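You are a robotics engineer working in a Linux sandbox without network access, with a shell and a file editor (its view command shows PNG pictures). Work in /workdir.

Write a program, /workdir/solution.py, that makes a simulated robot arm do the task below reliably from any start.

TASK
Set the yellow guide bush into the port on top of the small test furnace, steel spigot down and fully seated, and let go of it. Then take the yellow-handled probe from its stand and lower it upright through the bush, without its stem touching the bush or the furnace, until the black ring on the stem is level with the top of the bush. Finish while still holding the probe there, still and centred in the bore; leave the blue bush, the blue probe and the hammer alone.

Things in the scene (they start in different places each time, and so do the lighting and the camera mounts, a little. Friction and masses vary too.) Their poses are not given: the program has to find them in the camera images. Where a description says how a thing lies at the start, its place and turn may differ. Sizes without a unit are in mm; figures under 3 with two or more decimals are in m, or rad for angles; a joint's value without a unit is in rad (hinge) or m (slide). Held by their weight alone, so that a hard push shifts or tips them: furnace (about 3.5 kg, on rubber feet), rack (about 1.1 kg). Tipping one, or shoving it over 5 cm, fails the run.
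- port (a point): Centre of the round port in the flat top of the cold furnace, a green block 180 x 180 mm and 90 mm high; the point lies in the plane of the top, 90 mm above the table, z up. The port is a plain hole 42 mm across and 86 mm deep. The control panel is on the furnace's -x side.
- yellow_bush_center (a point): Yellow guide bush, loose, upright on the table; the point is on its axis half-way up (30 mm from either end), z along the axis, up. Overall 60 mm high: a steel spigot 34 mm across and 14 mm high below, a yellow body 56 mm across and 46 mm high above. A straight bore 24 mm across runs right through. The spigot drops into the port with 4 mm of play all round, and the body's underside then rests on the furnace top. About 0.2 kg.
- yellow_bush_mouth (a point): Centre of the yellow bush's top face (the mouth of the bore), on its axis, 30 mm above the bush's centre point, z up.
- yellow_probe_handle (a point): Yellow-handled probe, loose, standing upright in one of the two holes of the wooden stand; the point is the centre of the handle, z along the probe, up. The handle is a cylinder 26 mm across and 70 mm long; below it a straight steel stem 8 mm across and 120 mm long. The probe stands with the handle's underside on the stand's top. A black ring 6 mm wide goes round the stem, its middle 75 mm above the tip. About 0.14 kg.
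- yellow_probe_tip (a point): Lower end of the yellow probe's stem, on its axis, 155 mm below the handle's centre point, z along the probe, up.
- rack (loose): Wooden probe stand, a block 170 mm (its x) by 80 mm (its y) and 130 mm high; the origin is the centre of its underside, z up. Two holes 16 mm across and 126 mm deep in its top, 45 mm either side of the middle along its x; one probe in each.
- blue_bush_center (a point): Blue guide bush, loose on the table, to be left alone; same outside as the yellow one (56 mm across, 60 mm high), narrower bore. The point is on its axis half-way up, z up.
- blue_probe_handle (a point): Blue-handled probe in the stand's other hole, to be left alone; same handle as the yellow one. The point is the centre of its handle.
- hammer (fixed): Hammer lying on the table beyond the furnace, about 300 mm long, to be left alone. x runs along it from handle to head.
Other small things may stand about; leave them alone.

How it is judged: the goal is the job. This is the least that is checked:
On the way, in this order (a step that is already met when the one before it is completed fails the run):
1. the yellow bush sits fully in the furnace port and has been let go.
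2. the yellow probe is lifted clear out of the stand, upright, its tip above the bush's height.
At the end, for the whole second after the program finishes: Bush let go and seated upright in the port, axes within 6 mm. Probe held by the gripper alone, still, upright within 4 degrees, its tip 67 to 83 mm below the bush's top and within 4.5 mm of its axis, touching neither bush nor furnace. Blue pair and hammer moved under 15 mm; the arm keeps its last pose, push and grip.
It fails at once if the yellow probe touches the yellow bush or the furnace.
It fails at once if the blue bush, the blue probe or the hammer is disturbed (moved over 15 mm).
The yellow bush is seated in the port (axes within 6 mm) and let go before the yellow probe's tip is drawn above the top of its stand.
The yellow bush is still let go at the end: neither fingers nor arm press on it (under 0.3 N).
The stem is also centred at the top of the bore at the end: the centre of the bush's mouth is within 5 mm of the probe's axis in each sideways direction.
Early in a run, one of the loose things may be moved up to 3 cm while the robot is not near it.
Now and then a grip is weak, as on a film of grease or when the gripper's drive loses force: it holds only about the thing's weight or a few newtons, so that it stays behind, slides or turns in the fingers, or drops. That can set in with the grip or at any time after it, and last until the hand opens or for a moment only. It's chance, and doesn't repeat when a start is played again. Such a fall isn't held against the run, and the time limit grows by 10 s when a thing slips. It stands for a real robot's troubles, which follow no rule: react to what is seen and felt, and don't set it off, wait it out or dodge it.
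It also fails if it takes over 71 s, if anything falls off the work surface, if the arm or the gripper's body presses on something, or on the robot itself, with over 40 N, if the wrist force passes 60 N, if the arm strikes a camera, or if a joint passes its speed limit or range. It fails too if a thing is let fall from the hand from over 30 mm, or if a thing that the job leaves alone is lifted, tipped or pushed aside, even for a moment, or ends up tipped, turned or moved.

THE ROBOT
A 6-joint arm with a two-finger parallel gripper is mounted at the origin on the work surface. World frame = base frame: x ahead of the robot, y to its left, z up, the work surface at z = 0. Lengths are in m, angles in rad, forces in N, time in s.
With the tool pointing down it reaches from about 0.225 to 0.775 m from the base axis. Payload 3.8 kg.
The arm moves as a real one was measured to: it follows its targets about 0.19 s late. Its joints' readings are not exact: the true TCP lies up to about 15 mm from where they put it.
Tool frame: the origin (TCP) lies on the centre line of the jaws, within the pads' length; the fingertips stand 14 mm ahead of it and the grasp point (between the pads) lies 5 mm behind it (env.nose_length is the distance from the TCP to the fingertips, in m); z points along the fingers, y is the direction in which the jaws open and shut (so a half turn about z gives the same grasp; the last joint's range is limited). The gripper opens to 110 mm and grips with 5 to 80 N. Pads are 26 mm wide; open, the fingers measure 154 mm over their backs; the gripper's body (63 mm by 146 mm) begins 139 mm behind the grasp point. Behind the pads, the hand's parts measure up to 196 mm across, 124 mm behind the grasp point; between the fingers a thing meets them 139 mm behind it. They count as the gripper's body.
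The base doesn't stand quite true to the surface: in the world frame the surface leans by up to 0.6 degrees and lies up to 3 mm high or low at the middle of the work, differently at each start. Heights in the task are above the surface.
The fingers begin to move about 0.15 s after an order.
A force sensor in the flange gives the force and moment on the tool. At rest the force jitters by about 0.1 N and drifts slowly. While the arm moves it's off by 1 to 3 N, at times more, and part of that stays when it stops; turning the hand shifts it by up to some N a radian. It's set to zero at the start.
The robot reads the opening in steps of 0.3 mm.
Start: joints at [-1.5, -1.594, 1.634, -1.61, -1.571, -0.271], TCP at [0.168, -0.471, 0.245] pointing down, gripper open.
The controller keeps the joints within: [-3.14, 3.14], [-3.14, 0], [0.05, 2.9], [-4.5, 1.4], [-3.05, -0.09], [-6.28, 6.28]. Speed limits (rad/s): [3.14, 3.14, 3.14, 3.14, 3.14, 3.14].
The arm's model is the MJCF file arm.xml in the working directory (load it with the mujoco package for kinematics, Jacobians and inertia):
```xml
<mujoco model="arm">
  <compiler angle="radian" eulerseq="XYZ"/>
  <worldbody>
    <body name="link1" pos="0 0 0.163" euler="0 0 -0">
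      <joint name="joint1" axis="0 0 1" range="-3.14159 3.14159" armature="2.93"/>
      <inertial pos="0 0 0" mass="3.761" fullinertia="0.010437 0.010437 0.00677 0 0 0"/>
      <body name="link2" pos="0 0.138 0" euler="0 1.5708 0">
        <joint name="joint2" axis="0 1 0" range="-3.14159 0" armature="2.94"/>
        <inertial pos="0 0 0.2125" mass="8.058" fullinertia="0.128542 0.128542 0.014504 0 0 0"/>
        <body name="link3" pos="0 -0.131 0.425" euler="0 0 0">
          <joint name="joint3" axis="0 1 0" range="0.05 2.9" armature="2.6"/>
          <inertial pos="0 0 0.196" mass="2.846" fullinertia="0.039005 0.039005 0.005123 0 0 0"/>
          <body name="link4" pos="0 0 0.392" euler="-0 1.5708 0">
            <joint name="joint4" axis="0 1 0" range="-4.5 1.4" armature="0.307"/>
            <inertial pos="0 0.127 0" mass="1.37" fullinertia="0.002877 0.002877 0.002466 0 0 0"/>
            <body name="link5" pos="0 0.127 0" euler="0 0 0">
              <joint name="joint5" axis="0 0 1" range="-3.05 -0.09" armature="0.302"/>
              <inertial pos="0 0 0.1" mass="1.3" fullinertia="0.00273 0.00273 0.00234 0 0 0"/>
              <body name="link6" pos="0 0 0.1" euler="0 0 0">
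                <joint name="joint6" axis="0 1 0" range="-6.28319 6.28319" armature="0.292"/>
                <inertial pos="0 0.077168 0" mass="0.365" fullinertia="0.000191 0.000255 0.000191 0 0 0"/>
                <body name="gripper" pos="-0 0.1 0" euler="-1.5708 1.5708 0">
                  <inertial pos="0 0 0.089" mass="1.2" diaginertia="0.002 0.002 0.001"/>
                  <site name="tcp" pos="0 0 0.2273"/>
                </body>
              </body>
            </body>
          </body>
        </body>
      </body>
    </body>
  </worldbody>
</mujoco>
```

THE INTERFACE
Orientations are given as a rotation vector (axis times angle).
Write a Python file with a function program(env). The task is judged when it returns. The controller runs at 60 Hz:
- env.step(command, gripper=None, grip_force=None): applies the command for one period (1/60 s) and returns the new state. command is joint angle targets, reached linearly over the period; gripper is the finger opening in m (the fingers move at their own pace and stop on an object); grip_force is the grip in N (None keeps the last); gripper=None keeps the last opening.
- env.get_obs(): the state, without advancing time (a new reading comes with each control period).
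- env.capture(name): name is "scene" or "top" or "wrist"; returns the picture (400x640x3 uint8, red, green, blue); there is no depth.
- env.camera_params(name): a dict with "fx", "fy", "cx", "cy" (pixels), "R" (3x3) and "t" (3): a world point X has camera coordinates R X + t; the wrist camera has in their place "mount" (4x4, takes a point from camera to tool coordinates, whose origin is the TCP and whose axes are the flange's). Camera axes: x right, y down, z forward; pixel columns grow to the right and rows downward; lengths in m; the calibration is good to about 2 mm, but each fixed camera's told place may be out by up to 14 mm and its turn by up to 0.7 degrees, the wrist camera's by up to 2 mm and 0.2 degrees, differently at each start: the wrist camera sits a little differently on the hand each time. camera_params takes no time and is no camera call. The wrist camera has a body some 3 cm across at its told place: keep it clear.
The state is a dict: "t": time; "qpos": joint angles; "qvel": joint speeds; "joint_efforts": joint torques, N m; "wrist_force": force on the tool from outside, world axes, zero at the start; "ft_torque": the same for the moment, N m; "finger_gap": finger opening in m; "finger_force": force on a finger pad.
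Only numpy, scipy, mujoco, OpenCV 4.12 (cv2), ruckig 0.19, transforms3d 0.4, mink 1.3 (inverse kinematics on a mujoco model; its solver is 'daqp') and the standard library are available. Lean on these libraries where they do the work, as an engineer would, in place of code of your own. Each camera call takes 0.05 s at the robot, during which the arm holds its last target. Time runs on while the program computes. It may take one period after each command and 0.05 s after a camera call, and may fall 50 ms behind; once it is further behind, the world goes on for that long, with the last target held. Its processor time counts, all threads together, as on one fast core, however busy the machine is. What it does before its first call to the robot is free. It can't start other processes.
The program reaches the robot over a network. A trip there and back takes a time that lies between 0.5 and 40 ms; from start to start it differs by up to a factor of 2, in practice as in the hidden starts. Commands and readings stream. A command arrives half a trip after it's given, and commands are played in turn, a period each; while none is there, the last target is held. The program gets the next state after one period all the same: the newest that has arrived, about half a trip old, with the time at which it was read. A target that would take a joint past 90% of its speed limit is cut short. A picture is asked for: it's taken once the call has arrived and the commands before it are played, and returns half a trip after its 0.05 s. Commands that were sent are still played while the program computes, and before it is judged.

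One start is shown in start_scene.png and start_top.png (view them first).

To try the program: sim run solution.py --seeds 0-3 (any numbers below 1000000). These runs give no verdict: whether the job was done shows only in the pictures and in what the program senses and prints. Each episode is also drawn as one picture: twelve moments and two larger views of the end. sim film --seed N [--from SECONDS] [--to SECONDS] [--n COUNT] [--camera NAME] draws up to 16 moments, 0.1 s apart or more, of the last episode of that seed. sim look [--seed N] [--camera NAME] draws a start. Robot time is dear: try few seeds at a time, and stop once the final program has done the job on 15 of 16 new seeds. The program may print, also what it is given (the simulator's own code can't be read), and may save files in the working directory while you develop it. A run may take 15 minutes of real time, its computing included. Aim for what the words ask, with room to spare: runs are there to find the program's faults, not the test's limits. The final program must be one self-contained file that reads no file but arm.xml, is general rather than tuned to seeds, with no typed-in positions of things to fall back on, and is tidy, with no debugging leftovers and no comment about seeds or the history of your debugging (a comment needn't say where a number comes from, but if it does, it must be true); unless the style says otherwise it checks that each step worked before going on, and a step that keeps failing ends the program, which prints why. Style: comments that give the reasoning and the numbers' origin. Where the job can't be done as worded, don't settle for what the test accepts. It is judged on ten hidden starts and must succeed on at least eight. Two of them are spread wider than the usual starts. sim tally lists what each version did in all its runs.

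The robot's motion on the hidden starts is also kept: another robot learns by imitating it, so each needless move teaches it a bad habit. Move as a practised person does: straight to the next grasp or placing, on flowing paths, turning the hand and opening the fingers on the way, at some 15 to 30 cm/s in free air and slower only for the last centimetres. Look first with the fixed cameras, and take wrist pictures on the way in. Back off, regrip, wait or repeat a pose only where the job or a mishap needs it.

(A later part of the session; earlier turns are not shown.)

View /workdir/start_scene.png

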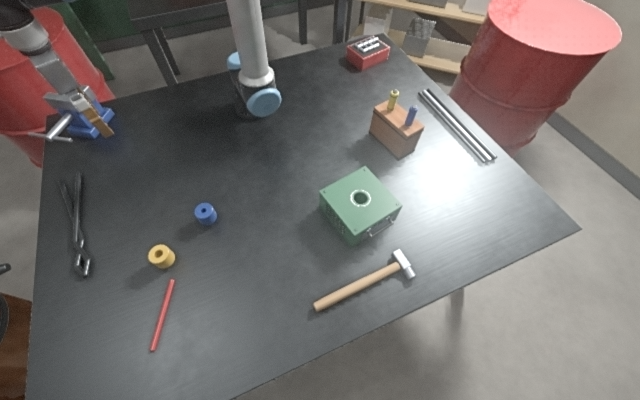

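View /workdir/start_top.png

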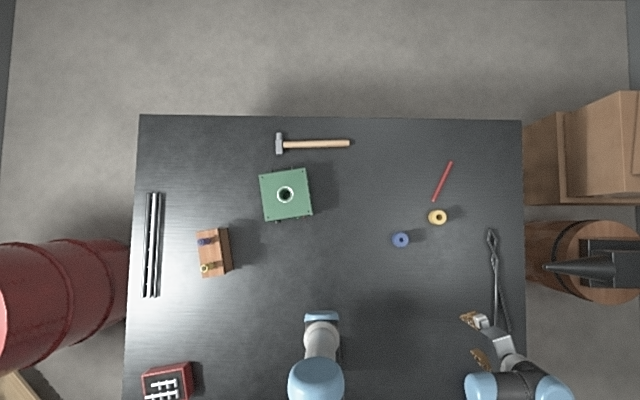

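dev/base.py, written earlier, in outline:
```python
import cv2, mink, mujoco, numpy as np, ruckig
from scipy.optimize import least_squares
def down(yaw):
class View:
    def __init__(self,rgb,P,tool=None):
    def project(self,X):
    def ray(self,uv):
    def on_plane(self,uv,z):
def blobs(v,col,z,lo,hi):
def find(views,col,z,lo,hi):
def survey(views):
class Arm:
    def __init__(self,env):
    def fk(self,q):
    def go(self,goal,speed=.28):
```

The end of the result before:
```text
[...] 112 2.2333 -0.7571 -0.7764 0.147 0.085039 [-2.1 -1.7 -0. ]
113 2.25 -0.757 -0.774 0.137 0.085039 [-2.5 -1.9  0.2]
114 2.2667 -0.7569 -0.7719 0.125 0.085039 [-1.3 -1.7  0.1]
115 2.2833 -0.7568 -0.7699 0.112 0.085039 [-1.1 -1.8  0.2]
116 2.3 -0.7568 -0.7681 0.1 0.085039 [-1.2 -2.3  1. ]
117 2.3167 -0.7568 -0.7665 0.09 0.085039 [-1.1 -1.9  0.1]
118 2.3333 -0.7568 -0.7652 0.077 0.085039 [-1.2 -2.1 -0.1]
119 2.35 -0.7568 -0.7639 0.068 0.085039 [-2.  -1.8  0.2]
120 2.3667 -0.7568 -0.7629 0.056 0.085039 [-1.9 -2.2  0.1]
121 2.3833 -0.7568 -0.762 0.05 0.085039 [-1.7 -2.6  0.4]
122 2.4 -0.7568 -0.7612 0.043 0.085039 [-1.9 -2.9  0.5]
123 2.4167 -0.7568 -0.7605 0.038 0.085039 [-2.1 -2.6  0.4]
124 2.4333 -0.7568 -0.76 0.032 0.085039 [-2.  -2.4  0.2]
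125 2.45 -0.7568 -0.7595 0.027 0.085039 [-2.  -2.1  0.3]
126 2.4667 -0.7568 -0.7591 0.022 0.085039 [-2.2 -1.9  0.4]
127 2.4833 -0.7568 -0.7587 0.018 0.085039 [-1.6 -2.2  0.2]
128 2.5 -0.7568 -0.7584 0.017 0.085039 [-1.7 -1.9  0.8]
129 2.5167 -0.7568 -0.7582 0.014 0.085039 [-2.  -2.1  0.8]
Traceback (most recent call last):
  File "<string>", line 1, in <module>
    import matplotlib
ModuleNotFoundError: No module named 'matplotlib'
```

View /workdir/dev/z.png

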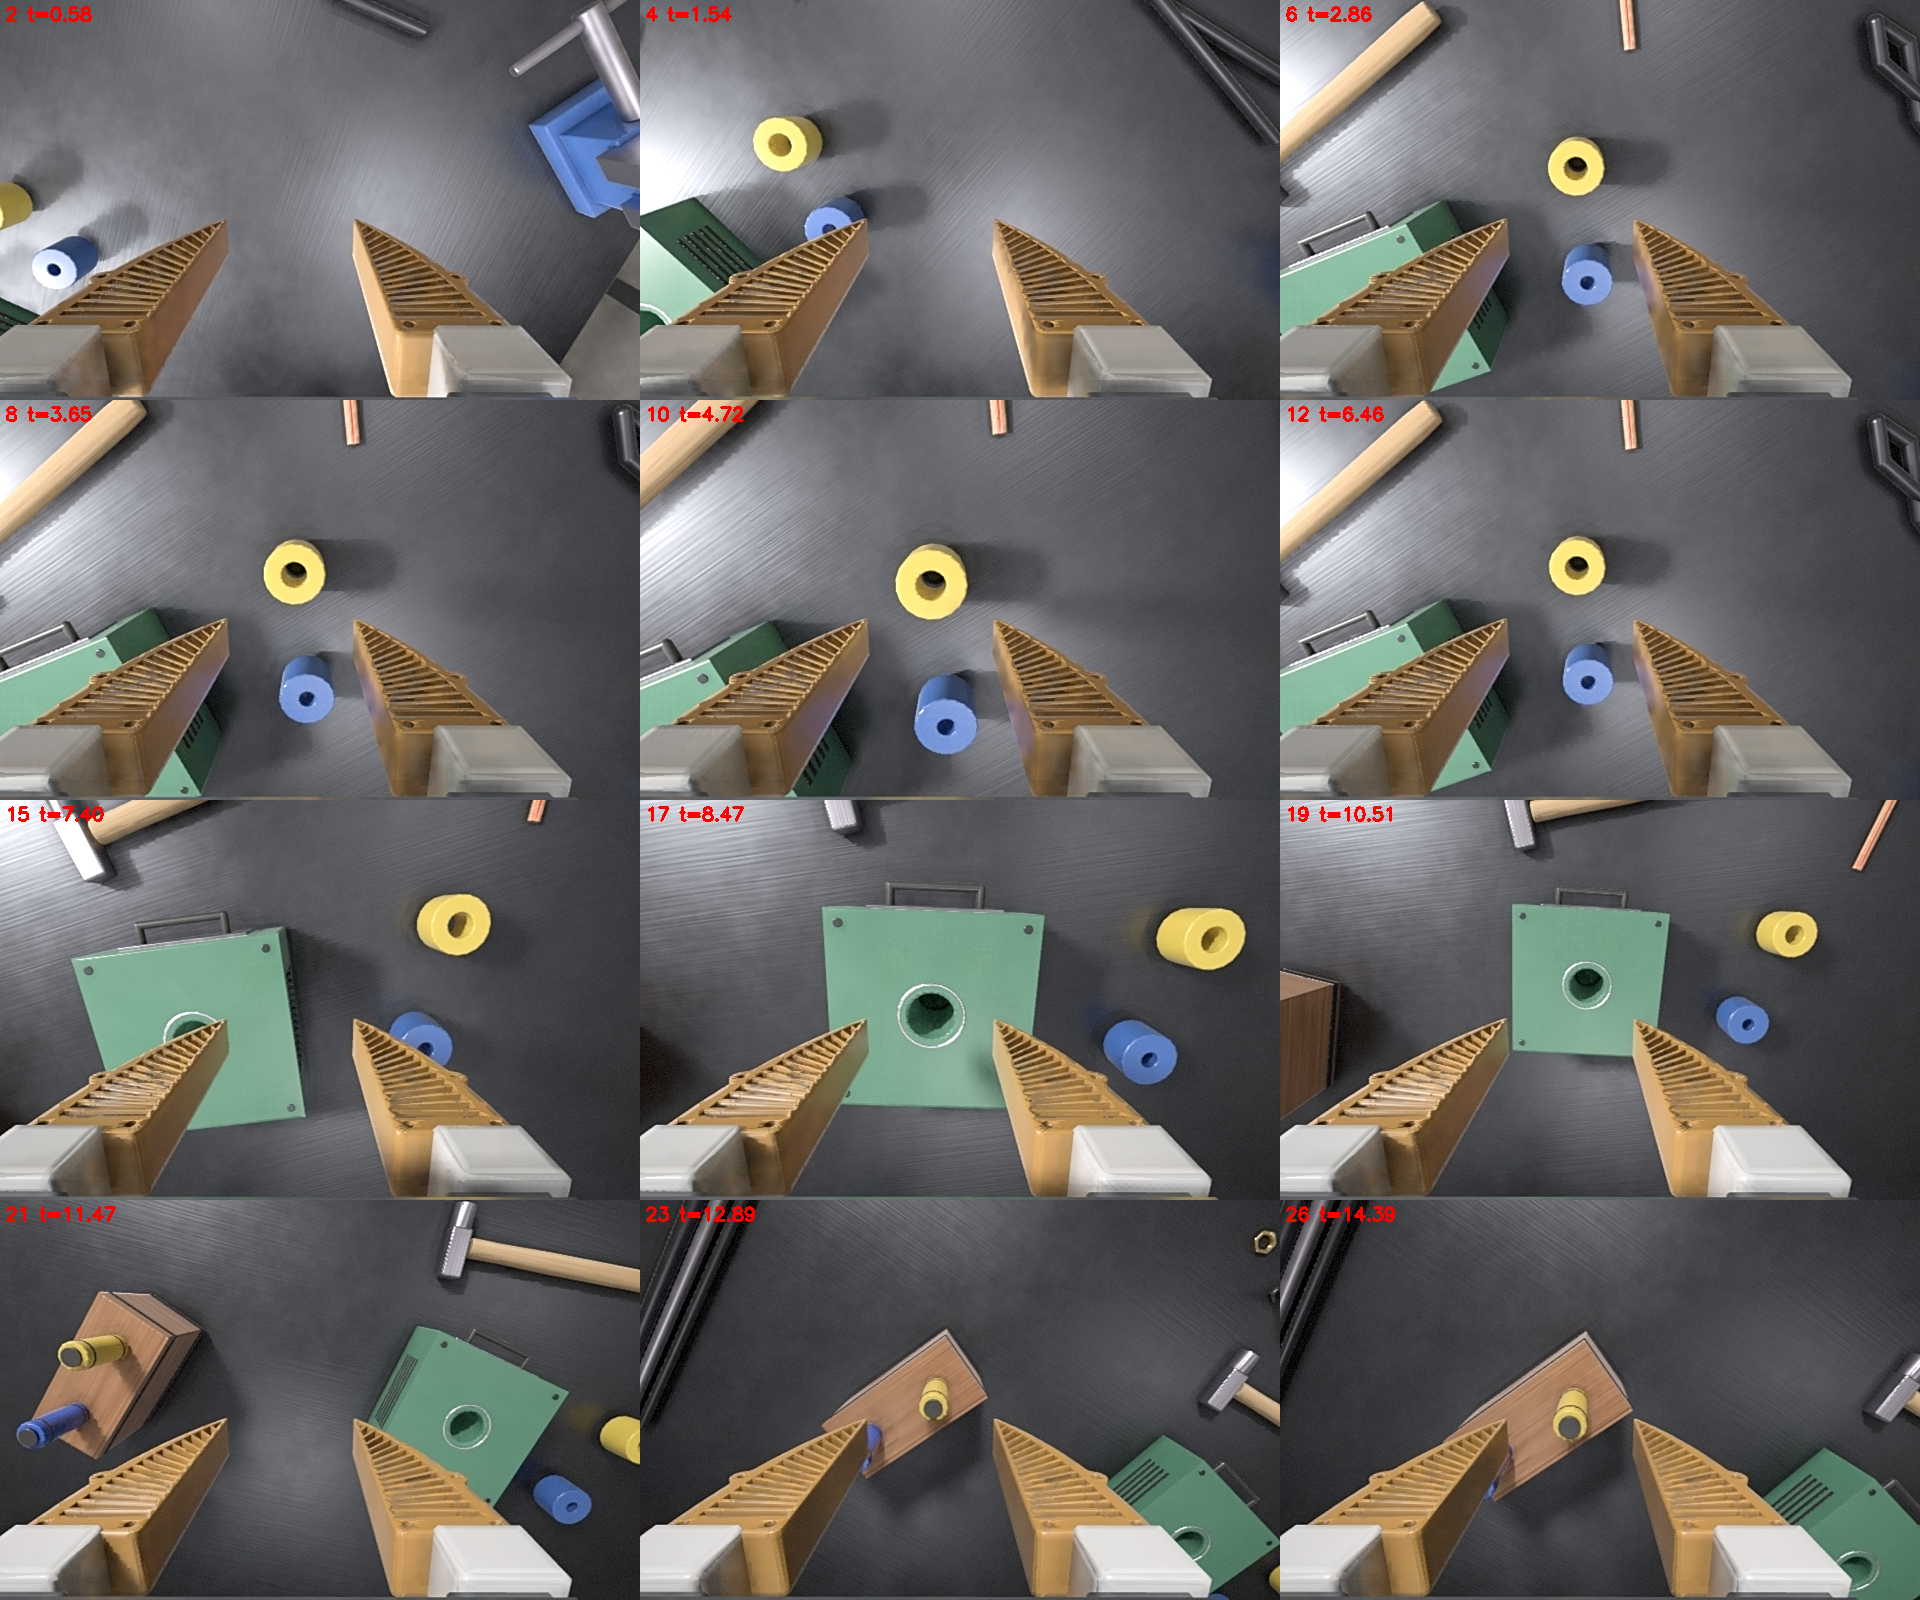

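```bash
cd /workdir; python - <<'E'
import sys,pickle; sys.path.insert(0,'dev')
from base import *
rows=[]
for s in (3,4,5):
    d=pickle.load(open(f'dev/run{s}.pkl','rb')); P=d['pics']
    st=[i for i,p in enumerate(P) if i>1 and np.abs(p['b']['qvel']).max()<.02]; print(st)
    row=[]
    for i,c in ((st[1],(292,180)),(st[3],(292,210)),(st[-1],(292,210)),(st[4]+2,(90,190))):
        row.append(cv2.resize(cv2.getRectSubPix(P[i]['im'],(121,121),c),None,fx=4,fy=4,interpolation=cv2.INTER_CUBIC))
    rows.append(np.hstack(row))
cv2.imwrite('dev/z.png',np.vstack(rows)[...,::-1])
E
```

View /workdir/dev/z.png

```text
[5, 9, 10, 18, 19, 24, 27]
[6, 10, 11, 18, 19, 24, 27]
[6, 10, 11, 17, 18, 23, 26]
```

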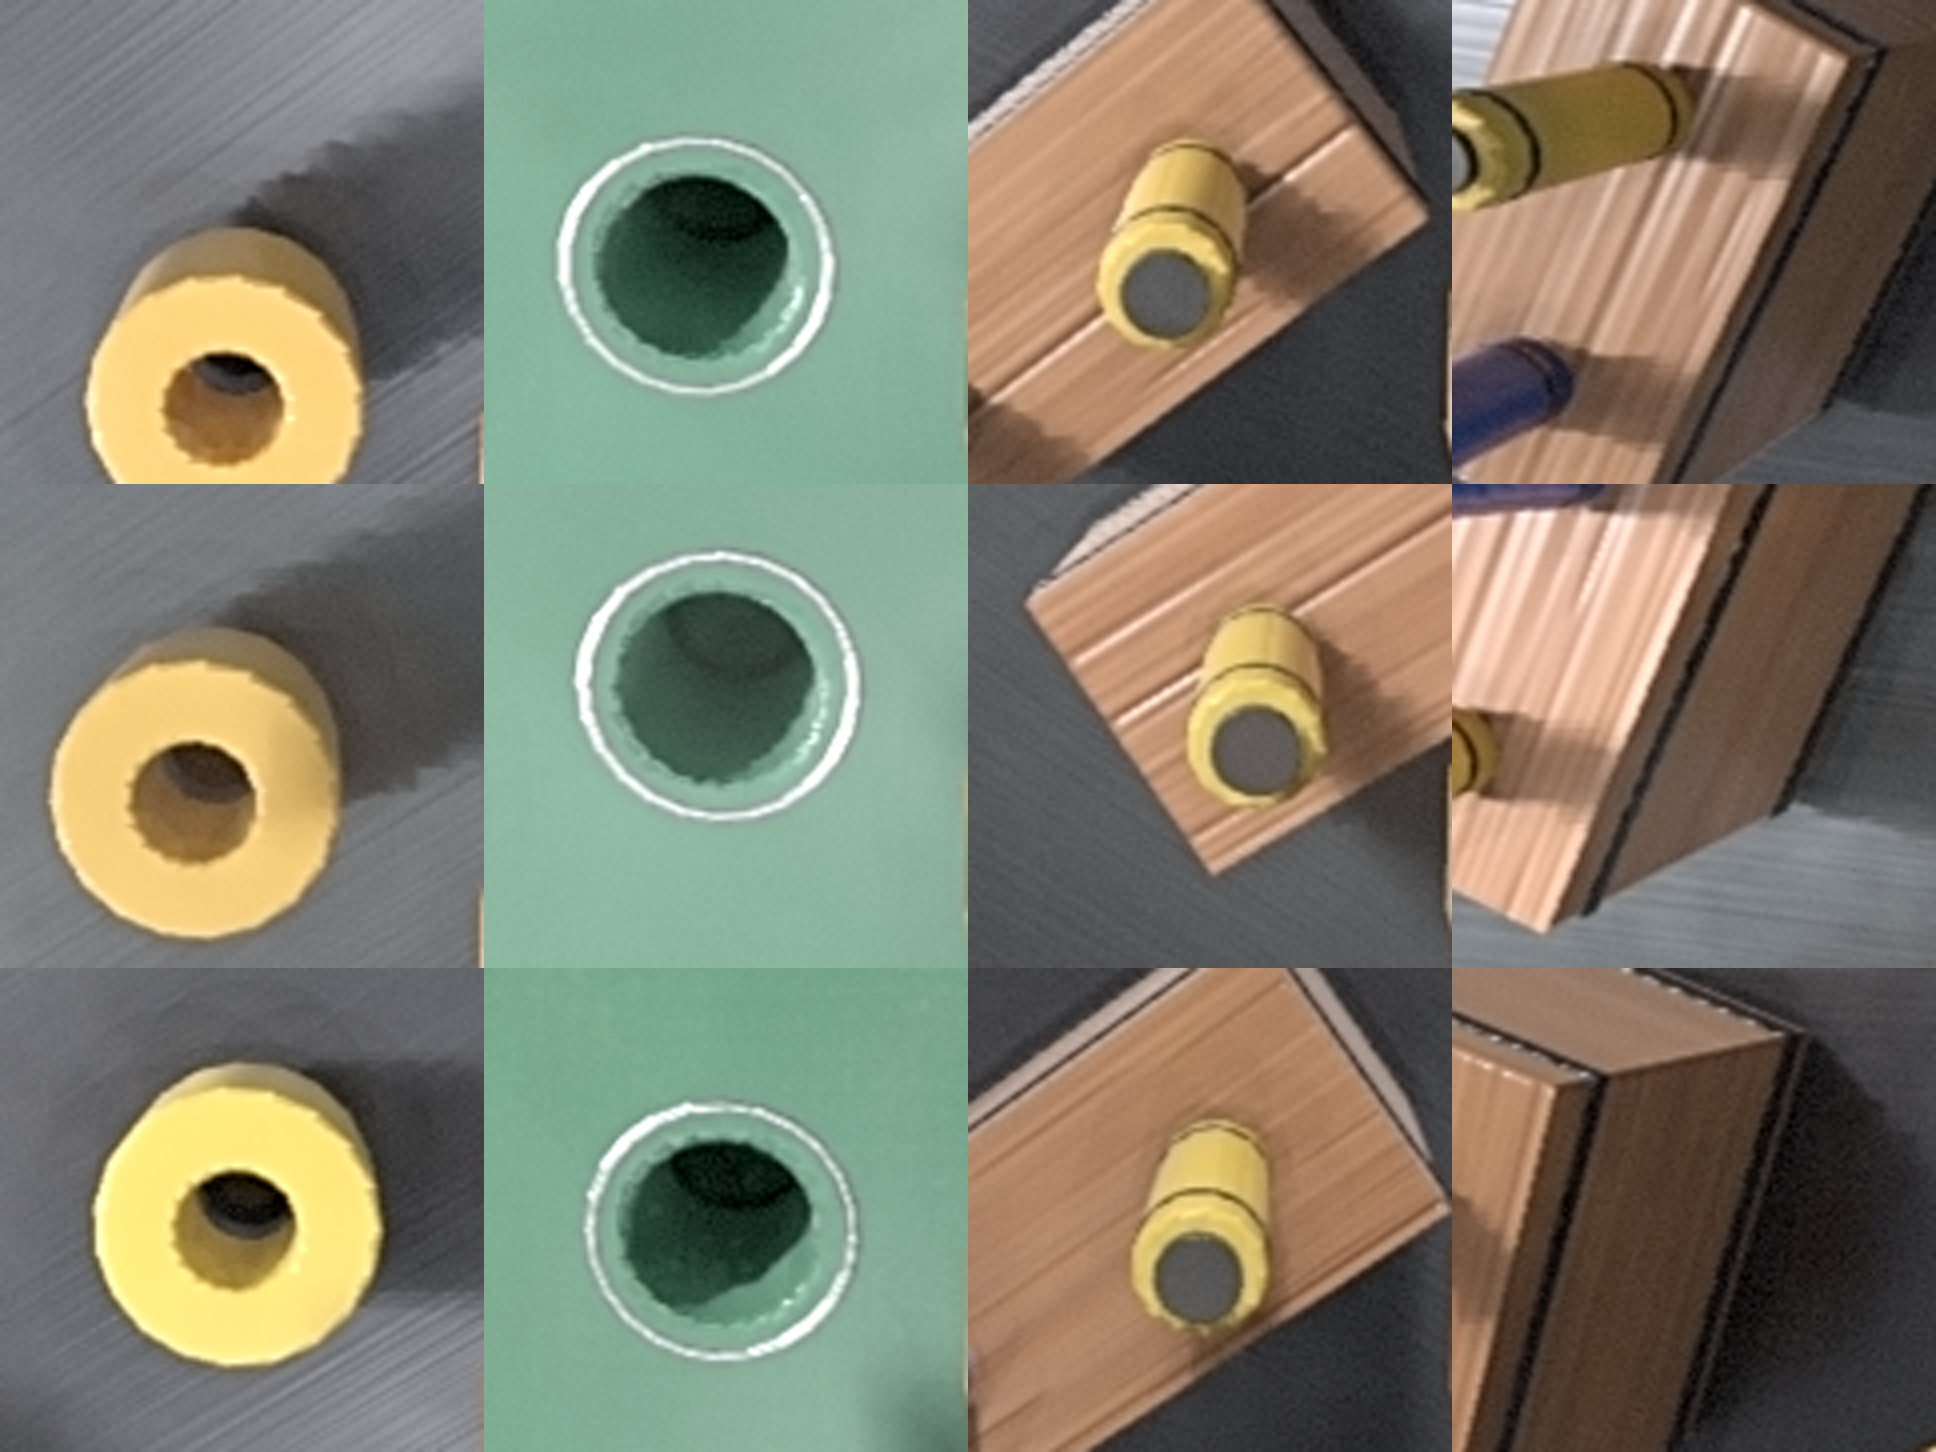

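```bash
cd /workdir; cat > dev/vis.py <<'E'
import sys,pickle; sys.path.insert(0,'/workdir/dev')
from base import *
from scipy.interpolate import CubicHermiteSpline
from scipy.spatial.transform import Rotation
M=mujoco.MjModel.from_xml_path('/workdir/arm.xml'); Dd=mujoco.MjData(M)
def fk(q):
    Dd.qpos[:]=q; mujoco.mj_kinematics(M,Dd)
    T=np.eye(4); T[:3,:3]=Dd.site_xmat[0].reshape(3,3); T[:3,3]=Dd.site_xpos[0]; return T
def circle(c,r,n=48):
    a=np.linspace(0,2*np.pi,n,endpoint=False); return c+r*np.c_[np.cos(a),np.sin(a),0*a]
def sil(v,X):
    m=np.zeros((400,640),np.uint8); cv2.fillConvexPoly(m,cv2.convexHull(np.round(v.project(X)).astype(np.int32)),1); return m
def wview(p,age=.05):
    a,b=p['a'],p['b']; q=CubicHermiteSpline([a['t'],b['t']],[a['qpos'],b['qpos']],[a['qvel'],b['qvel']])(b['t']-age)
    v=View(p['im'],p['P'],fk(q)); g=b['finger_gap']/2; v.hid=np.zeros((400,640),np.uint8)
    for s in(-1,1):
        X=np.array([[x,s*(g+y),z] for x in(-.016,.016) for y,z in((-.002,.018),(.008,.018),(-.002,-.13),(.07,-.13))])
        v.hid|=sil(v,X@v.tool[:3,:3].T+v.tool[:3,3])
    return v
def locate(v,col,X,c,search):
    m=(cv2.inRange(v.hsv,*COL[col])>0)*2.-1; m[v.hid>0]=0
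    uv=v.project(X); o=np.floor(uv.min(0))-6; w,h=(np.ceil(uv.max(0))+7-o).astype(int)
    t=np.zeros((h,w),np.float32); cv2.fillConvexPoly(t,cv2.convexHull(np.round(uv-o).astype(np.int32)),1)
    t=2*t-cv2.dilate(t,np.ones((11,11)))
    r=int(search*v.f[0]/np.linalg.norm(c-v.eye))
    win=cv2.warpAffine(m.astype(np.float32),np.c_[np.eye(2),r-o],(w+2*r,h+2*r))
    _,s,_,l=cv2.minMaxLoc(cv2.matchTemplate(win,t,cv2.TM_CCORR))
    return v.on_plane(v.project(c)+l-r,c[2]),s/np.abs(t).sum()
def edges(v,X,kind,reach):
    uv=v.project(X); t=np.gradient(uv,axis=0); n=np.c_[-t[:,1],t[:,0]]/np.linalg.norm(t,axis=1)[:,None]
    s=np.arange(-reach-1,reach+1.01,.5); g=(uv[:,None]+s[:,None]*n[:,None]).astype(np.float32)
    pr=cv2.remap(v.fl,g,None,cv2.INTER_CUBIC); hid=cv2.remap(v.hid,g,None,cv2.INTER_NEAREST,borderValue=1).any(1)
    if kind=='line': e=pr[...,0]-np.median(pr[...,0],1)[:,None]
    else: e=np.linalg.norm(np.gradient(pr,.5,axis=1),axis=2)
    l,c,r=e[:,:-2],e[:,1:-1],e[:,2:]
    pk=(c>l)&(c>=r)&(c>np.maximum(.55*c.max(1)[:,None],12))
    i=pk.argmax(1); k=np.arange(len(i)); l,c,r=l[k,i],c[k,i],r[k,i]
    off=s[i+1]+.25*(r-l)/np.maximum(2*c-l-r,1e-6)
    return uv+off[:,None]*n,n,pk.any(1)&~hid
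def fit(v,model,x,reaches=(5,3,2)):
    v.fl=cv2.GaussianBlur(v.rgb.astype(np.float32),(0,0),.6)
    for re in reaches:
        E,N,ok=map(np.concatenate,zip(*[edges(v,X,k,re) for X,k in model(x)]))
        if ok.sum()<15: return x,0,9
        res=lambda x:((v.project(np.vstack([X for X,_ in model(x)]))-E)*N).sum(1)[ok]
        r=least_squares(res,x,loss='cauchy',f_scale=re/5,x_scale=.001,max_nfev=12); x=r.x
    inl=np.abs(r.fun)<.8; v.dbg=(E[ok],inl)
    return x,inl.sum()/len(ok),r.fun[inl].std()
def square(x,h=.09):
    s=np.linspace(-.08,.08,20); out=[]
    for k in range(4):
        R=Rotation.from_euler('z',x[3]+k*np.pi/2).as_matrix(); out.append((x[:3]+np.c_[0*s+h,s,0*s]@R.T,'step'))
    return out
if __name__=='__main__':
  np.set_printoptions(precision=1,suppress=True,linewidth=150)
  for s in (3,4,5):
    P=pickle.load(open(f'/workdir/dev/run{s}.pkl','rb'))['pics']; V=[View(p['im'],p['P']) for p in P[:2]]; S=survey(V)
    ang=np.radians(blobs(V[0],'green',.09,.15,.3)[0][2])
    for what in 'bfp':
      for i,p in enumerate(P[2:],2):
        v=wview(p); vel=(wview(p,.04).eye-v.eye)*100
        if what=='b':
            c=np.r_[S['bush'][:2],.06]
            if np.abs(v.project(c)-v.c)[0]>300: continue
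            c,sc=locate(v,'yellow',np.r_[circle(c,.028),circle(c-.046*UP,.028)],c,.06)
            x,f,sd=fit(v,lambda x:[(circle(x,.028),'step'),(circle(x,.012,24)[::-1],'step')],c)
        if what=='f':
            c=S['fur']
            if np.abs(v.project(c)-v.c)[0]>320: continue
            X=circle(0*c,.1273,4)@Rotation.from_euler('z',ang+np.pi/4).as_matrix().T+c
            c,sc=locate(v,'green',np.r_[X,X-.08*UP],c,.06)
            x,f,sd=fit(v,lambda x:square(x)+[(circle(x[:3]+[x[5],x[6],0],x[4]),'line')],np.r_[c,ang,.0283,0,0],(8,4,2))
        if what=='p':
            c=np.r_[S['probe'][:2],.2]
            if i<18 or np.abs(v.project(c)-v.c)[0]>300: continue
            c,sc=locate(v,'yellow',np.r_[circle(c,.013),circle(c-.07*UP,.013)],c,.06)
            x,f,sd=fit(v,lambda x:[(circle(x,.008),'step')],c)
        print(s,what,i,'%.2f %.2f %.2f'%(sc,f,sd),c*1e3,x*1e3,'v',vel*1e3,'eye',v.eye*1e3)
E
python dev/vis.py | grep -v -E "^(yellow|blue|green)"
```

```text
3 b 2 0.21 0.00 9.00 [ 371.  -250.9   60. ] [ 371.  -250.9   60. ] v [107.   88.4 -18. ] eye [ 192.4 -547.4  448.9]
3 b 3 0.72 0.78 0.17 [ 374.6 -249.3   60. ] [ 376.5 -245.    52.8] v [237.7 210.5 -41.3] eye [ 276.5 -475.4  434.8]
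3 b 4 0.78 0.89 0.19 [ 378.  -251.1   60. ] [ 378.  -247.9   53.1] v [226.2 216.7 -39. ] eye [ 375.6 -383.8  417.5]
3 b 5 0.86 0.97 0.25 [ 378.4 -252.9   60. ] [ 377.4 -251.5   53. ] v [0.4 0.7 0.6] eye [ 440.3 -318.7  405.7]
3 b 6 0.88 0.99 0.26 [ 378.4 -253.    60. ] [ 377.1 -251.3   52.2] v [  0.6  -0.6 -53.7] eye [ 440.4 -318.7  401.3]
3 b 7 0.86 0.93 0.23 [ 378.4 -253.4   60. ] [ 377.3 -251.4   52.3] v [  0.1  -0.3 -95.7] eye [ 440.4 -318.8  371.8]
3 b 8 0.86 0.94 0.29 [ 378.5 -253.9   60. ] [ 377.3 -251.4   53.4] v [ -0.3   0.3 -84.8] eye [ 440.4 -318.8  339.7]
3 b 9 0.85 0.89 0.29 [ 378.9 -253.4   60. ] [ 377.4 -251.6   54. ] v [-0.2 -0.2 -1.2] eye [ 440.3 -318.7  325.7]
3 b 10 0.88 0.97 0.25 [ 358.9 -253.1   60. ] [ 356.9 -251.4   52.3] v [ 0.1  0.4 -0.4] eye [ 440.3 -318.6  405.6]
3 b 11 0.87 0.97 0.24 [ 358.8 -253.2   60. ] [ 357.  -251.4   52.4] v [22.3 26.9 -1.6] eye [ 441.4 -317.3  405.6]
3 b 12 0.83 0.85 0.28 [ 360.5 -253.1   60. ] [ 357.  -252.1   52.1] v [126.7 154.4 -11.3] eye [ 458.6 -296.2  404.2]
3 b 13 0.48 0.31 0.23 [ 362.4 -254.7   60. ] [ 357.2 -254.    51.9] v [177.4 226.4 -14.2] eye [ 501.7 -242.   400.7]
3 b 14 0.42 0.26 0.21 [ 365.8 -254.2   60. ] [ 361.2 -253.8   55.2] v [178.1 236.1 -13.3] eye [ 551.6 -176.3  396.5]
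3 b 15 0.16 0.00 9.00 [ 364.5 -256.2   60. ] [ 364.5 -256.2   60. ] v [169.8 232.7 -14.3] eye [ 597.9 -113.1  392.5]
3 b 16 0.05 0.00 9.00 [ 423.9 -214.4   60. ] [ 423.9 -214.4   60. ] v [133.2 192.  -12.3] eye [642.  -50.6 388.5]
3 b 17 0.05 0.00 9.00 [ 431.4 -243.3   60. ] [ 431.4 -243.3   60. ] v [31.4 46.6 -3.9] eye [666.3 -14.4 386.1]
3 b 18 0.05 0.00 9.00 [ 431.7 -250.2   60. ] [ 431.7 -250.2   60. ] v [-0.1  0.5  0.2] eye [669.9  -9.1 385.7]
3 b 19 0.07 0.00 9.00 [ 426.6 -214.8   60. ] [ 426.6 -214.8   60. ] v [-0.3 -0.   0.3] eye [669.9  -9.1 505.6]
3 b 20 0.07 0.00 9.00 [ 417.1 -233.5   60. ] [ 417.1 -233.5   60. ] v [  3.5 137.1   0.3] eye [670.3   4.8 505.7]
3 b 21 0.07 0.00 9.00 [ 430.5 -237.4   60. ] [ 430.5 -237.4   60. ] v [  1.9 310.5   1. ] eye [672.3 113.5 505.7]
3 b 22 0.00 0.00 9.00 [ 370.2 -313.7   60. ] [ 370.2 -313.7   60. ] v [ -4.4 311.1   1.2] eye [671.5 242.6 505.9]
3 b 23 0.00 0.00 9.00 [ 400.1 -190.4   60. ] [ 400.1 -190.4   60. ] v [ -7.1 130.2   1. ] eye [668.3 351.9 505.7]
3 b 24 0.00 0.00 9.00 [ 398.9 -189.2   60. ] [ 398.9 -189.2   60. ] v [-0.2  0.4  0.7] eye [667.4 368.8 505.7]
3 b 25 0.00 0.00 9.00 [ 398.8 -189.6   60. ] [ 398.8 -189.6   60. ] v [  0.2   0.  -57.6] eye [667.4 368.9 501. ]
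3 b 26 0.00 0.00 9.00 [ 398.3 -191.9   60. ] [ 398.3 -191.9   60. ] v [  0.    0.2 -89.8] eye [667.5 368.9 472.8]
3 b 27 0.00 0.00 9.00 [ 398.8 -190.8   60. ] [ 398.8 -190.8   60. ] v [ 0.  0. -1.] eye [667.4 368.8 455.7]
3 f 13 0.16 0.00 9.00 [636.4  13.2  90. ] [636.4  13.2  90.   70.7  28.3   0.    0. ] v [177.4 226.4 -14.2] eye [ 501.7 -242.   400.7]
3 f 14 0.24 0.67 0.24 [577.   12.3  90. ] [576.6  17.   92.9  99.9  28.9  -1.2   1.2] v [178.1 236.1 -13.3] eye [ 551.6 -176.3  396.5]
3 f 15 0.42 0.77 0.21 [577.1  15.9  90. ] [576.2  14.1  94.4  99.3  28.8  -0.1   0.9] v [169.8 232.7 -14.3] eye [ 597.9 -113.1  392.5]
3 f 16 0.74 0.76 0.20 [576.4  13.5  90. ] [578.2  13.6  95.   93.5  28.7  -0.7   0.6] v [133.2 192.  -12.3] eye [642.  -50.6 388.5]
3 f 17 0.73 0.79 0.24 [576.5  15.4  90. ] [580.5  13.9  96.5  94.1  28.5  -1.6   0.3] v [31.4 46.6 -3.9] eye [666.3 -14.4 386.1]
3 f 18 0.73 0.77 0.22 [576.4  15.3  90. ] [580.7  13.6  96.9  92.5  28.5  -1.7   0.2] v [-0.1  0.5  0.2] eye [669.9  -9.1 385.7]
3 f 19 0.80 0.79 0.21 [576.  14.  90.] [580.3  13.5  97.5  95.3  28.5  -1.7   0.4] v [-0.3 -0.   0.3] eye [669.9  -9.1 505.6]
3 f 20 0.80 0.80 0.19 [577.1  13.8  90. ] [580.5  13.6  97.2  96.1  28.5  -1.7   0.5] v [  3.5 137.1   0.3] eye [670.3   4.8 505.7]
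3 f 21 0.70 0.72 0.27 [578.1  14.   90. ] [581.1  16.6  95.8  88.6  28.7  -0.3   0.6] v [  1.9 310.5   1. ] eye [672.3 113.5 505.7]
3 f 22 0.53 0.59 0.29 [581.4  10.8  90. ] [581.4  23.4 106.9  91.3  27.9   3.8  -1.5] v [ -4.4 311.1   1.2] eye [671.5 242.6 505.9]
3 f 23 0.42 0.35 0.26 [584.1   9.9  90. ] [587.9  -8.2  71.1  65.4  30.4  -8.4   4.1] v [ -7.1 130.2   1. ] eye [668.3 351.9 505.7]
3 f 24 0.40 0.29 0.21 [584.5  12.   90. ] [588.8  -8.1  72.   67.9  30.1  -8.3   3.8] v [-0.2  0.4  0.7] eye [667.4 368.8 505.7]
3 f 25 0.39 0.30 0.25 [584.5  11.9  90. ] [588.7 -10.4  69.5  69.4  29.9  -8.3   4.1] v [  0.2   0.  -57.6] eye [667.4 368.9 501. ]
3 f 26 0.37 0.25 0.29 [583.4  10.7  90. ] [589.7 -29.2  55.5  68.7  29.6 -11.3   7.2] v [  0.    0.2 -89.8] eye [667.5 368.9 472.8]
3 f 27 0.36 0.11 0.41 [584.2  20.2  90. ] [586.4  44.1 118.6  83.4  28.3   0.    0. ] v [ 0.  0. -1.] eye [667.4 368.8 455.7]
3 p 21 0.67 0.92 0.28 [578.7 350.9 200. ] [582.  341.1 219. ] v [  1.9 310.5   1. ] eye [672.3 113.5 505.7]
3 p 22 0.74 0.81 0.27 [580.4 349.8 200. ] [583.8 345.2 215.6] v [ -4.4 311.1   1.2] eye [671.5 242.6 505.9]
3 p 23 0.74 0.90 0.20 [583.1 347.1 200. ] [589.8 347.5 229.6] v [ -7.1 130.2   1. ] eye [668.3 351.9 505.7]
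3 p 24 0.74 0.96 0.24 [582.9 347.1 200. ] [590.2 348.8 229.9] v [-0.2  0.4  0.7] eye [667.4 368.8 505.7]
3 p 25 0.73 1.00 0.24 [582.9 346.9 200. ] [590.  348.8 228.7] v [  0.2   0.  -57.6] eye [667.4 368.9 501. ]
3 p 26 0.71 0.94 0.24 [582.8 347.  200. ] [590.6 349.  228.8] v [  0.    0.2 -89.8] eye [667.5 368.9 472.8]
3 p 27 0.67 0.96 0.26 [583.7 347.  200. ] [591.4 349.1 230. ] v [ 0.  0. -1.] eye [667.4 368.8 455.7]
4 b 2 0.29 0.00 9.00 [ 400.9 -230.1   60. ] [ 400.9 -230.1   60. ] v [104.1  91.3 -16.2] eye [ 192.2 -547.   449. ]
4 b 3 0.93 1.00 0.14 [ 401.9 -232.9   60. ] [ 402.9 -229.3   57.5] v [230.9 215.8 -37.4] eye [ 272.3 -474.5  436.1]
4 b 4 0.91 1.00 0.19 [ 402.6 -234.1   60. ] [ 403.8 -232.7   58.1] v [226.1 228.6 -37.7] eye [ 369.1 -380.   419.9]
4 b 5 0.79 0.99 0.23 [ 403.5 -235.5   60. ] [ 405.  -235.2   60.4] v [ 67.4  75.2 -13.1] eye [ 442.3 -302.3  407.2]
4 b 6 0.79 1.00 0.25 [ 402.9 -235.9   60. ] [ 404.7 -236.1   60.6] v [ 0.2  0.2 -0.5] eye [ 450.3 -293.3  405.7]
4 b 7 0.80 1.00 0.26 [ 402.8 -235.9   60. ] [ 404.6 -235.9   60.2] v [  0.3  -1.3 -54.6] eye [ 450.4 -293.3  401.3]
4 b 8 0.79 0.97 0.31 [ 402.7 -235.7   60. ] [ 404.6 -236.    60.8] v [  0.3  -0.3 -95.4] eye [ 450.4 -293.4  372.6]
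4 b 9 0.77 0.90 0.30 [ 402.3 -235.5   60. ] [ 404.7 -236.    61.1] v [ -0.2   0.6 -85.2] eye [ 450.4 -293.4  339.7]
4 b 10 0.79 0.90 0.30 [ 402.7 -235.3   60. ] [ 404.8 -236.1   61.5] v [0.1 0.  0.1] eye [ 450.4 -293.3  325.7]
4 b 11 0.81 1.00 0.24 [ 394.  -220.5   60. ] [ 395.2 -220.1   60.4] v [-0.1 -0.2  0.4] eye [ 450.4 -293.3  405.7]
4 b 12 0.81 1.00 0.25 [ 394.  -220.5   60. ] [ 395.3 -220.1   60.4] v [21.  22.1 -0.6] eye [ 451.3 -292.2  405.6]
4 b 13 0.82 0.97 0.23 [ 393.8 -221.6   60. ] [ 395.4 -220.7   60.5] v [136.  144.4 -10.6] eye [ 470.  -272.5  404.2]
4 b 14 0.61 0.53 0.29 [ 396.5 -224.6   60. ] [ 396.3 -222.3   62.2] v [191.7 210.  -14.6] eye [ 516.4 -222.   400.5]
4 b 15 0.36 0.21 0.21 [ 398.2 -225.7   60. ] [ 401.9 -221.    69.1] v [193.4 219.5 -14.7] eye [ 570.6 -160.8  396.1]
4 b 16 0.06 0.00 9.00 [ 405.4 -221.    60. ] [ 405.4 -221.    60. ] v [184.4 216.1 -14.1] eye [ 620.9 -102.   391.9]
4 b 17 0.05 0.00 9.00 [ 435.2 -234.3   60. ] [ 435.2 -234.3   60. ] v [120.3 148.4 -10.6] eye [666.2 -47.3 387.8]
4 b 18 0.04 0.00 9.00 [ 435.3 -272.8   60. ] [ 435.3 -272.8   60. ] v [ 0.4 -0.3 -0. ] eye [687.6 -20.5 385.7]
4 b 19 0.07 0.00 9.00 [ 436.1 -229.4   60. ] [ 436.1 -229.4   60. ] v [-0.1 -0.5  0.3] eye [687.6 -20.5 505.6]
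4 b 20 0.07 0.00 9.00 [ 442.1 -211.7   60. ] [ 442.1 -211.7   60. ] v [-21.4 142.   -1.5] eye [685.4  -5.7 505.6]
4 b 21 0.07 0.00 9.00 [ 432.7 -221.3   60. ] [ 432.7 -221.3   60. ] v [-53.5 305.9   0.8] eye [668.6  98.3 505.7]
4 b 22 0.06 0.00 9.00 [ 448.6 -251.2   60. ] [ 448.6 -251.2   60. ] v [-60.9 308.4   0.1] eye [644.3 228.3 505.7]
4 b 23 0.00 0.00 9.00 [ 404.3 -166.7   60. ] [ 404.3 -166.7   60. ] v [-64.2 288.4   0.5] eye [616.9 357.4 505.9]
4 b 24 0.00 0.00 9.00 [ 397.7 -164.5   60. ] [ 397.7 -164.5   60. ] v [-0.   0.2  0.6] eye [599.1 431.6 505.7]
4 b 25 0.00 0.00 9.00 [ 397.7 -164.9   60. ] [ 397.7 -164.9   60. ] v [  0.5  -0.1 -57.8] eye [599.1 431.6 501. ]
4 b 26 0.00 0.00 9.00 [ 397.4 -167.3   60. ] [ 397.4 -167.3   60. ] v [ -0.2   0.6 -90.4] eye [599.2 431.7 472.7]
4 b 27 0.00 0.00 9.00 [ 397.3 -168.7   60. ] [ 397.3 -168.7   60. ] v [ 0.  -0.5 -0.3] eye [599.1 431.6 455.7]
4 f 14 0.23 0.00 9.00 [652.4   2.2  90. ] [ 652.4    2.2   90.  1228.2   28.3    0.     0. ] v [191.7 210.  -14.6] eye [ 516.4 -222.   400.5]
4 f 15 0.38 0.72 0.15 [616.1  -0.3  90. ] [ 611.3    1.2   96.3 1267.4   28.8   -1.9    1.6] v [193.4 219.5 -14.7] eye [ 570.6 -160.8  396.1]
4 f 16 0.57 0.79 0.20 [613.   -5.3  90. ] [ 609.7   -1.4   97.9 1265.2   28.8    0.1    1. ] v [184.4 216.1 -14.1] eye [ 620.9 -102.   391.9]
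4 f 17 0.77 0.82 0.20 [611.7  -2.7  90. ] [ 610.8   -1.7   98.1 1265.    28.8    0.2    0.6] v [120.3 148.4 -10.6] eye [666.2 -47.3 387.8]
4 f 18 0.73 0.80 0.25 [611.   -1.2  90. ] [ 611.5   -1.8   98.1 1264.6   28.8    0.1    0.5] v [ 0.4 -0.3 -0. ] eye [687.6 -20.5 385.7]
4 f 19 0.81 0.88 0.24 [611.4  -1.   90. ] [ 611.2   -1.9   98.1 1263.3   28.8    0.1    0.5] v [-0.1 -0.5  0.3] eye [687.6 -20.5 505.6]
4 f 20 0.80 0.91 0.24 [611.3  -0.8  90. ] [ 611.4   -0.7   98.4 1265.9   28.7    0.1    0.4] v [-21.4 142.   -1.5] eye [685.4  -5.7 505.6]
4 f 21 0.79 0.66 0.18 [617.1  -8.7  90. ] [ 613.8    0.6  101.7 1260.1   28.6    0.4   -0.2] v [-53.5 305.9   0.8] eye [668.6  98.3 505.7]
4 f 22 0.78 0.67 0.18 [619.3 -12.6  90. ] [ 616.3    0.1   98.4 1263.9   28.8    0.1    0.7] v [-60.9 308.4   0.1] eye [644.3 228.3 505.7]
4 f 23 0.72 0.67 0.20 [625.6   3.4  90. ] [ 615.5   28.1  121.3 1263.1   27.2    3.1   -5.9] v [-64.2 288.4   0.5] eye [616.9 357.4 505.9]
4 f 24 0.62 0.52 0.17 [626.5   6.2  90. ] [ 637.1  -17.9   60.1 1258.3   31.4  -15.   -19. ] v [-0.   0.2  0.6] eye [599.1 431.6 505.7]
4 f 25 0.60 0.50 0.19 [624.5   6.1  90. ] [  8450.1 -20214.1 -22683.7   1339.6   1653.8  -6639.3  -3993.8] v [  0.5  -0.1 -57.8] eye [599.1 431.6 501. ]
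4 f 26 0.53 0.42 0.21 [621.7   7.8  90. ] [ 583.3 -183.1 -159.  1267.2   48.5   51.3 -108. ] v [ -0.2   0.6 -90.4] eye [599.2 431.7 472.7]
4 f 27 0.46 0.32 0.24 [621.    7.6  90. ] [ 495.7 -600.8 -665.6 1296.1   89.9  169.2 -311.2] v [ 0.  -0.5 -0.3] eye [599.1 431.6 455.7]
4 p 22 0.72 0.83 0.21 [526.8 392.8 200. ] [533.6 384.1 219.4] v [-60.9 308.4   0.1] eye [644.3 228.3 505.7]
4 p 23 0.72 0.83 0.19 [528.7 392.2 200. ] [538.8 387.2 232. ] v [-64.2 288.4   0.5] eye [616.9 357.4 505.9]
4 p 24 0.69 0.96 0.16 [530.9 390.3 200. ] [538.4 392.8 230. ] v [-0.   0.2  0.6] eye [599.1 431.6 505.7]
4 p 25 0.69 0.94 0.16 [532.1 390.2 200. ] [539.2 393.3 232.9] v [  0.5  -0.1 -57.8] eye [599.1 431.6 501. ]
4 p 26 0.67 1.00 0.24 [531.2 390.4 200. ] [539.1 393.3 230.8] v [ -0.2   0.6 -90.4] eye [599.2 431.7 472.7]
4 p 27 0.66 0.83 0.24 [531.2 389.9 200. ] [539.7 393.7 231.3] v [ 0.  -0.5 -0.3] eye [599.1 431.6 455.7]
5 b 3 0.83 0.99 0.19 [ 519.6 -305.7   60. ] [ 523.8 -299.4   52.7] v [285.7 128.4 -30.7] eye [ 293.1 -508.4  438.6]
5 b 4 0.92 1.00 0.18 [ 523.8 -303.3   60. ] [ 525.6 -300.7   54.5] v [284.9 137.8 -30.8] eye [ 416.1 -450.7  425.1]
5 b 5 0.87 1.00 0.24 [ 523.4 -305.6   60. ] [ 524.  -304.7   56.5] v [243.6 127.4 -27.9] eye [ 531.1 -392.7  412.2]
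5 b 6 0.81 0.92 0.25 [ 543.1 -318.4   60. ] [ 543.6 -319.1   56.7] v [0.5 0.4 0. ] eye [ 585.4 -363.2  405.7]
5 b 7 0.81 0.94 0.29 [ 542.8 -318.3   60. ] [ 543.6 -319.    55.9] v [  0.6  -0.4 -56.6] eye [ 585.4 -363.1  401. ]
5 b 8 0.82 0.92 0.27 [ 542.7 -318.4   60. ] [ 543.6 -318.9   56.5] v [  0.1  -0.1 -95.1] eye [ 585.5 -363.2  372.6]
5 b 9 0.84 0.89 0.29 [ 542.8 -318.7   60. ] [ 543.5 -318.9   56.6] v [ -0.6  -0.3 -85.6] eye [ 585.5 -363.2  339.7]
5 b 10 0.84 0.88 0.29 [ 542.5 -318.7   60. ] [ 543.6 -318.9   56.6] v [-0.4 -0.1 -0.9] eye [ 585.4 -363.1  325.7]
5 b 11 0.81 0.93 0.26 [ 543.1 -318.4   60. ] [ 543.6 -319.1   56.8] v [-0.1 -0.   0.1] eye [ 585.4 -363.2  405.7]
5 b 12 0.81 0.92 0.26 [ 543.1 -318.3   60. ] [ 543.7 -319.1   56.9] v [ 2.8 28.8 -3. ] eye [ 585.5 -361.8  405.6]
5 b 13 0.78 0.86 0.26 [ 543.7 -318.2   60. ] [ 544.4 -319.5   58.5] v [ 18.  192.9 -14. ] eye [ 588.  -335.4  403.6]
5 b 14 0.74 0.74 0.21 [ 545.2 -316.6   60. ] [ 545.9 -318.    57.2] v [ 22.6 283.7 -21. ] eye [ 593.9 -265.9  398.8]
5 b 15 0.82 0.92 0.20 [ 547.1 -317.9   60. ] [ 548.  -318.3   58. ] v [ 18.6 286.6 -20.4] eye [ 599.2 -187.4  393.2]
5 b 16 0.86 0.89 0.25 [ 548.1 -319.9   60. ] [ 548.8 -320.7   58.6] v [  8.1 194.5 -14.8] eye [ 602.7 -117.9  388.3]
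5 b 17 0.85 0.90 0.24 [ 548.8 -319.4   60. ] [ 549.8 -320.5   59.2] v [ 0.2  0.7 -0.1] eye [603.9 -81.8 385.7]
5 b 18 0.86 0.92 0.21 [ 549.  -319.8   60. ] [ 549.8 -320.3   58.9] v [-0.1  0.3  0.5] eye [603.9 -81.8 505.7]
5 b 19 0.87 0.88 0.20 [ 549.4 -319.1   60. ] [ 550.1 -320.1   59.1] v [  4.6 139.   -0.7] eye [604.3 -67.8 505.6]
5 b 20 0.91 0.88 0.21 [ 551.8 -319.5   60. ] [ 552.3 -319.7   59.2] v [  2.2 313.5  -0.7] eye [606.4  39.6 505.7]
5 f 4 0.06 0.00 9.00 [505.  -55.1  90. ] [ 505.   -55.1   90.  1384.4   28.3    0.     0. ] v [284.9 137.8 -30.8] eye [ 416.1 -450.7  425.1]
5 f 5 0.21 0.00 9.00 [509.4 -57.1  90. ] [ 489.1 -136.1  203.3 1418.4   28.3    0.     0. ] v [243.6 127.4 -27.9] eye [ 531.1 -392.7  412.2]
5 f 6 0.19 0.18 0.23 [509.2 -54.1  90. ] [ 513.5  -61.4   99.6 1429.3   28.3    0.     0. ] v [0.5 0.4 0. ] eye [ 585.4 -363.2  405.7]
5 f 7 0.18 0.21 0.08 [508.8 -55.   90. ] [ 506.   -52.    85.9 1425.9   28.3    0.     0. ] v [  0.6  -0.4 -56.6] eye [ 585.4 -363.1  401. ]
5 f 8 0.13 0.15 0.13 [510.2 -54.1  90. ] [ 509.  -240.7  344.7 1427.2   28.3    0.     0. ] v [  0.1  -0.1 -95.1] eye [ 585.5 -363.2  372.6]
5 f 9 0.07 0.00 9.00 [508.7 -54.2  90. ] [ 508.7  -54.2   90.  1384.4   28.3    0.     0. ] v [ -0.6  -0.3 -85.6] eye [ 585.5 -363.2  339.7]
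5 f 10 0.06 0.00 9.00 [509.3 -54.2  90. ] [ 509.3  -54.2   90.  1384.4   28.3    0.     0. ] v [-0.4 -0.1 -0.9] eye [ 585.4 -363.1  325.7]
5 f 11 0.19 0.23 0.15 [509.2 -54.1  90. ] [ 506.   -51.8   86.3 1427.3   28.3    0.     0. ] v [-0.1 -0.   0.1] eye [ 585.4 -363.2  405.7]
5 f 12 0.19 0.23 0.15 [507.7 -54.3  90. ] [ 506.   -51.7   86.2 1427.3   28.3    0.     0. ] v [ 2.8 28.8 -3. ] eye [ 585.5 -361.8  405.6]
5 f 13 0.26 0.25 0.10 [507.5 -53.5  90. ] [ 506.6  -52.    86.5 1427.5   28.3    0.     0. ] v [ 18.  192.9 -14. ] eye [ 588.  -335.4  403.6]
5 f 14 0.39 0.27 0.43 [508. -50.  90.] [ 508.4  -51.2   90.2 1446.1   28.3    0.     0. ] v [ 22.6 283.7 -21. ] eye [ 593.9 -265.9  398.8]
5 f 15 0.62 0.48 0.21 [512.3 -48.2  90. ] [ 515.8  -53.4   94.5 1431.    27.2   -1.     0.8] v [ 18.6 286.6 -20.4] eye [ 599.2 -187.4  393.2]
5 f 16 0.72 0.62 0.23 [514.3 -52.3  90. ] [ 516.1  -54.6   94.8 1429.8   28.6   -1.1    0.6] v [  8.1 194.5 -14.8] eye [ 602.7 -117.9  388.3]
5 f 17 0.71 0.73 0.32 [514.2 -52.   90. ] [ 517.2  -54.4   95.  1434.6   28.6   -1.4    0.9] v [ 0.2  0.7 -0.1] eye [603.9 -81.8 385.7]
5 f 18 0.80 0.81 0.24 [514.  -52.8  90. ] [ 517.2  -54.2   95.9 1425.    28.6   -1.4    0.7] v [-0.1  0.3  0.5] eye [603.9 -81.8 505.7]
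5 f 19 0.81 0.80 0.21 [513.9 -53.   90. ] [ 517.4  -54.    95.9 1425.    28.6   -1.4    0.6] v [  4.6 139.   -0.7] eye [604.3 -67.8 505.6]
5 f 20 0.74 0.78 0.20 [515.9 -55.5  90. ] [ 519.4  -52.5   95.8 1418.5   28.6   -1.4    0.4] v [  2.2 313.5  -0.7] eye [606.4  39.6 505.7]
5 f 21 0.65 0.72 0.17 [521.8 -50.2  90. ] [ 521.7  -39.3  106.5 1422.7   27.8    1.7   -2.7] v [ -6.4 316.8   0.4] eye [605.1 175.7 505.8]
5 f 22 0.54 0.53 0.17 [528.2 -45.5  90. ] [ 523.5  -51.5   90.4 1426.6   28.8   -0.6    0.8] v [-14.6 305.6   0.9] eye [600.3 309.  506. ]
5 f 23 0.34 0.19 0.12 [527.9 -44.7  90. ] [ 525.8  -32.6   96.  1422.    28.3    0.     0. ] v [0.  0.3 0.5] eye [594.5 396.7 505.7]
5 f 24 0.33 0.19 0.09 [527.1 -43.7  90. ] [ 525.7  -32.1   96.2 1421.5   28.3    0.     0. ] v [  0.6  -0.1 -54.2] eye [594.5 396.7 501.4]
5 f 25 0.29 0.00 9.00 [526.  -43.2  90. ] [ 514.    87.8  220.7 1409.5   28.3    0.     0. ] v [  0.2  -0.  -90. ] eye [594.6 396.8 472. ]
5 f 26 0.26 0.00 9.00 [525.9 -43.6  90. ] [ 525.9  -43.6   90.  1384.4   28.3    0.     0. ] v [ 0.5 -0.3 -0.4] eye [594.5 396.7 455.7]
5 p 21 0.77 0.81 0.26 [509.7 366.9 200. ] [522.5 339.4 245.7] v [ -6.4 316.8   0.4] eye [605.1 175.7 505.8]
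5 p 22 0.73 0.85 0.24 [511.5 365.4 200. ] [520.4 358.7 234.6] v [-14.6 305.6   0.9] eye [600.3 309.  506. ]
5 p 23 0.69 1.00 0.21 [514.2 361.6 200. ] [520.2 363.9 229.4] v [0.  0.3 0.5] eye [594.5 396.7 505.7]
5 p 24 0.69 1.00 0.27 [513.  361.8 200. ] [519.9 363.8 228.9] v [  0.6  -0.1 -54.2] eye [594.5 396.7 501.4]
5 p 25 0.67 0.98 0.34 [513.7 361.  200. ] [521.3 364.5 230.8] v [  0.2  -0.  -90. ] eye [594.6 396.8 472. ]
5 p 26 0.65 0.98 0.38 [513.4 361.6 200. ] [521.4 364.5 230.2] v [ 0.5 -0.3 -0.4] eye [594.5 396.7 455.7]
```

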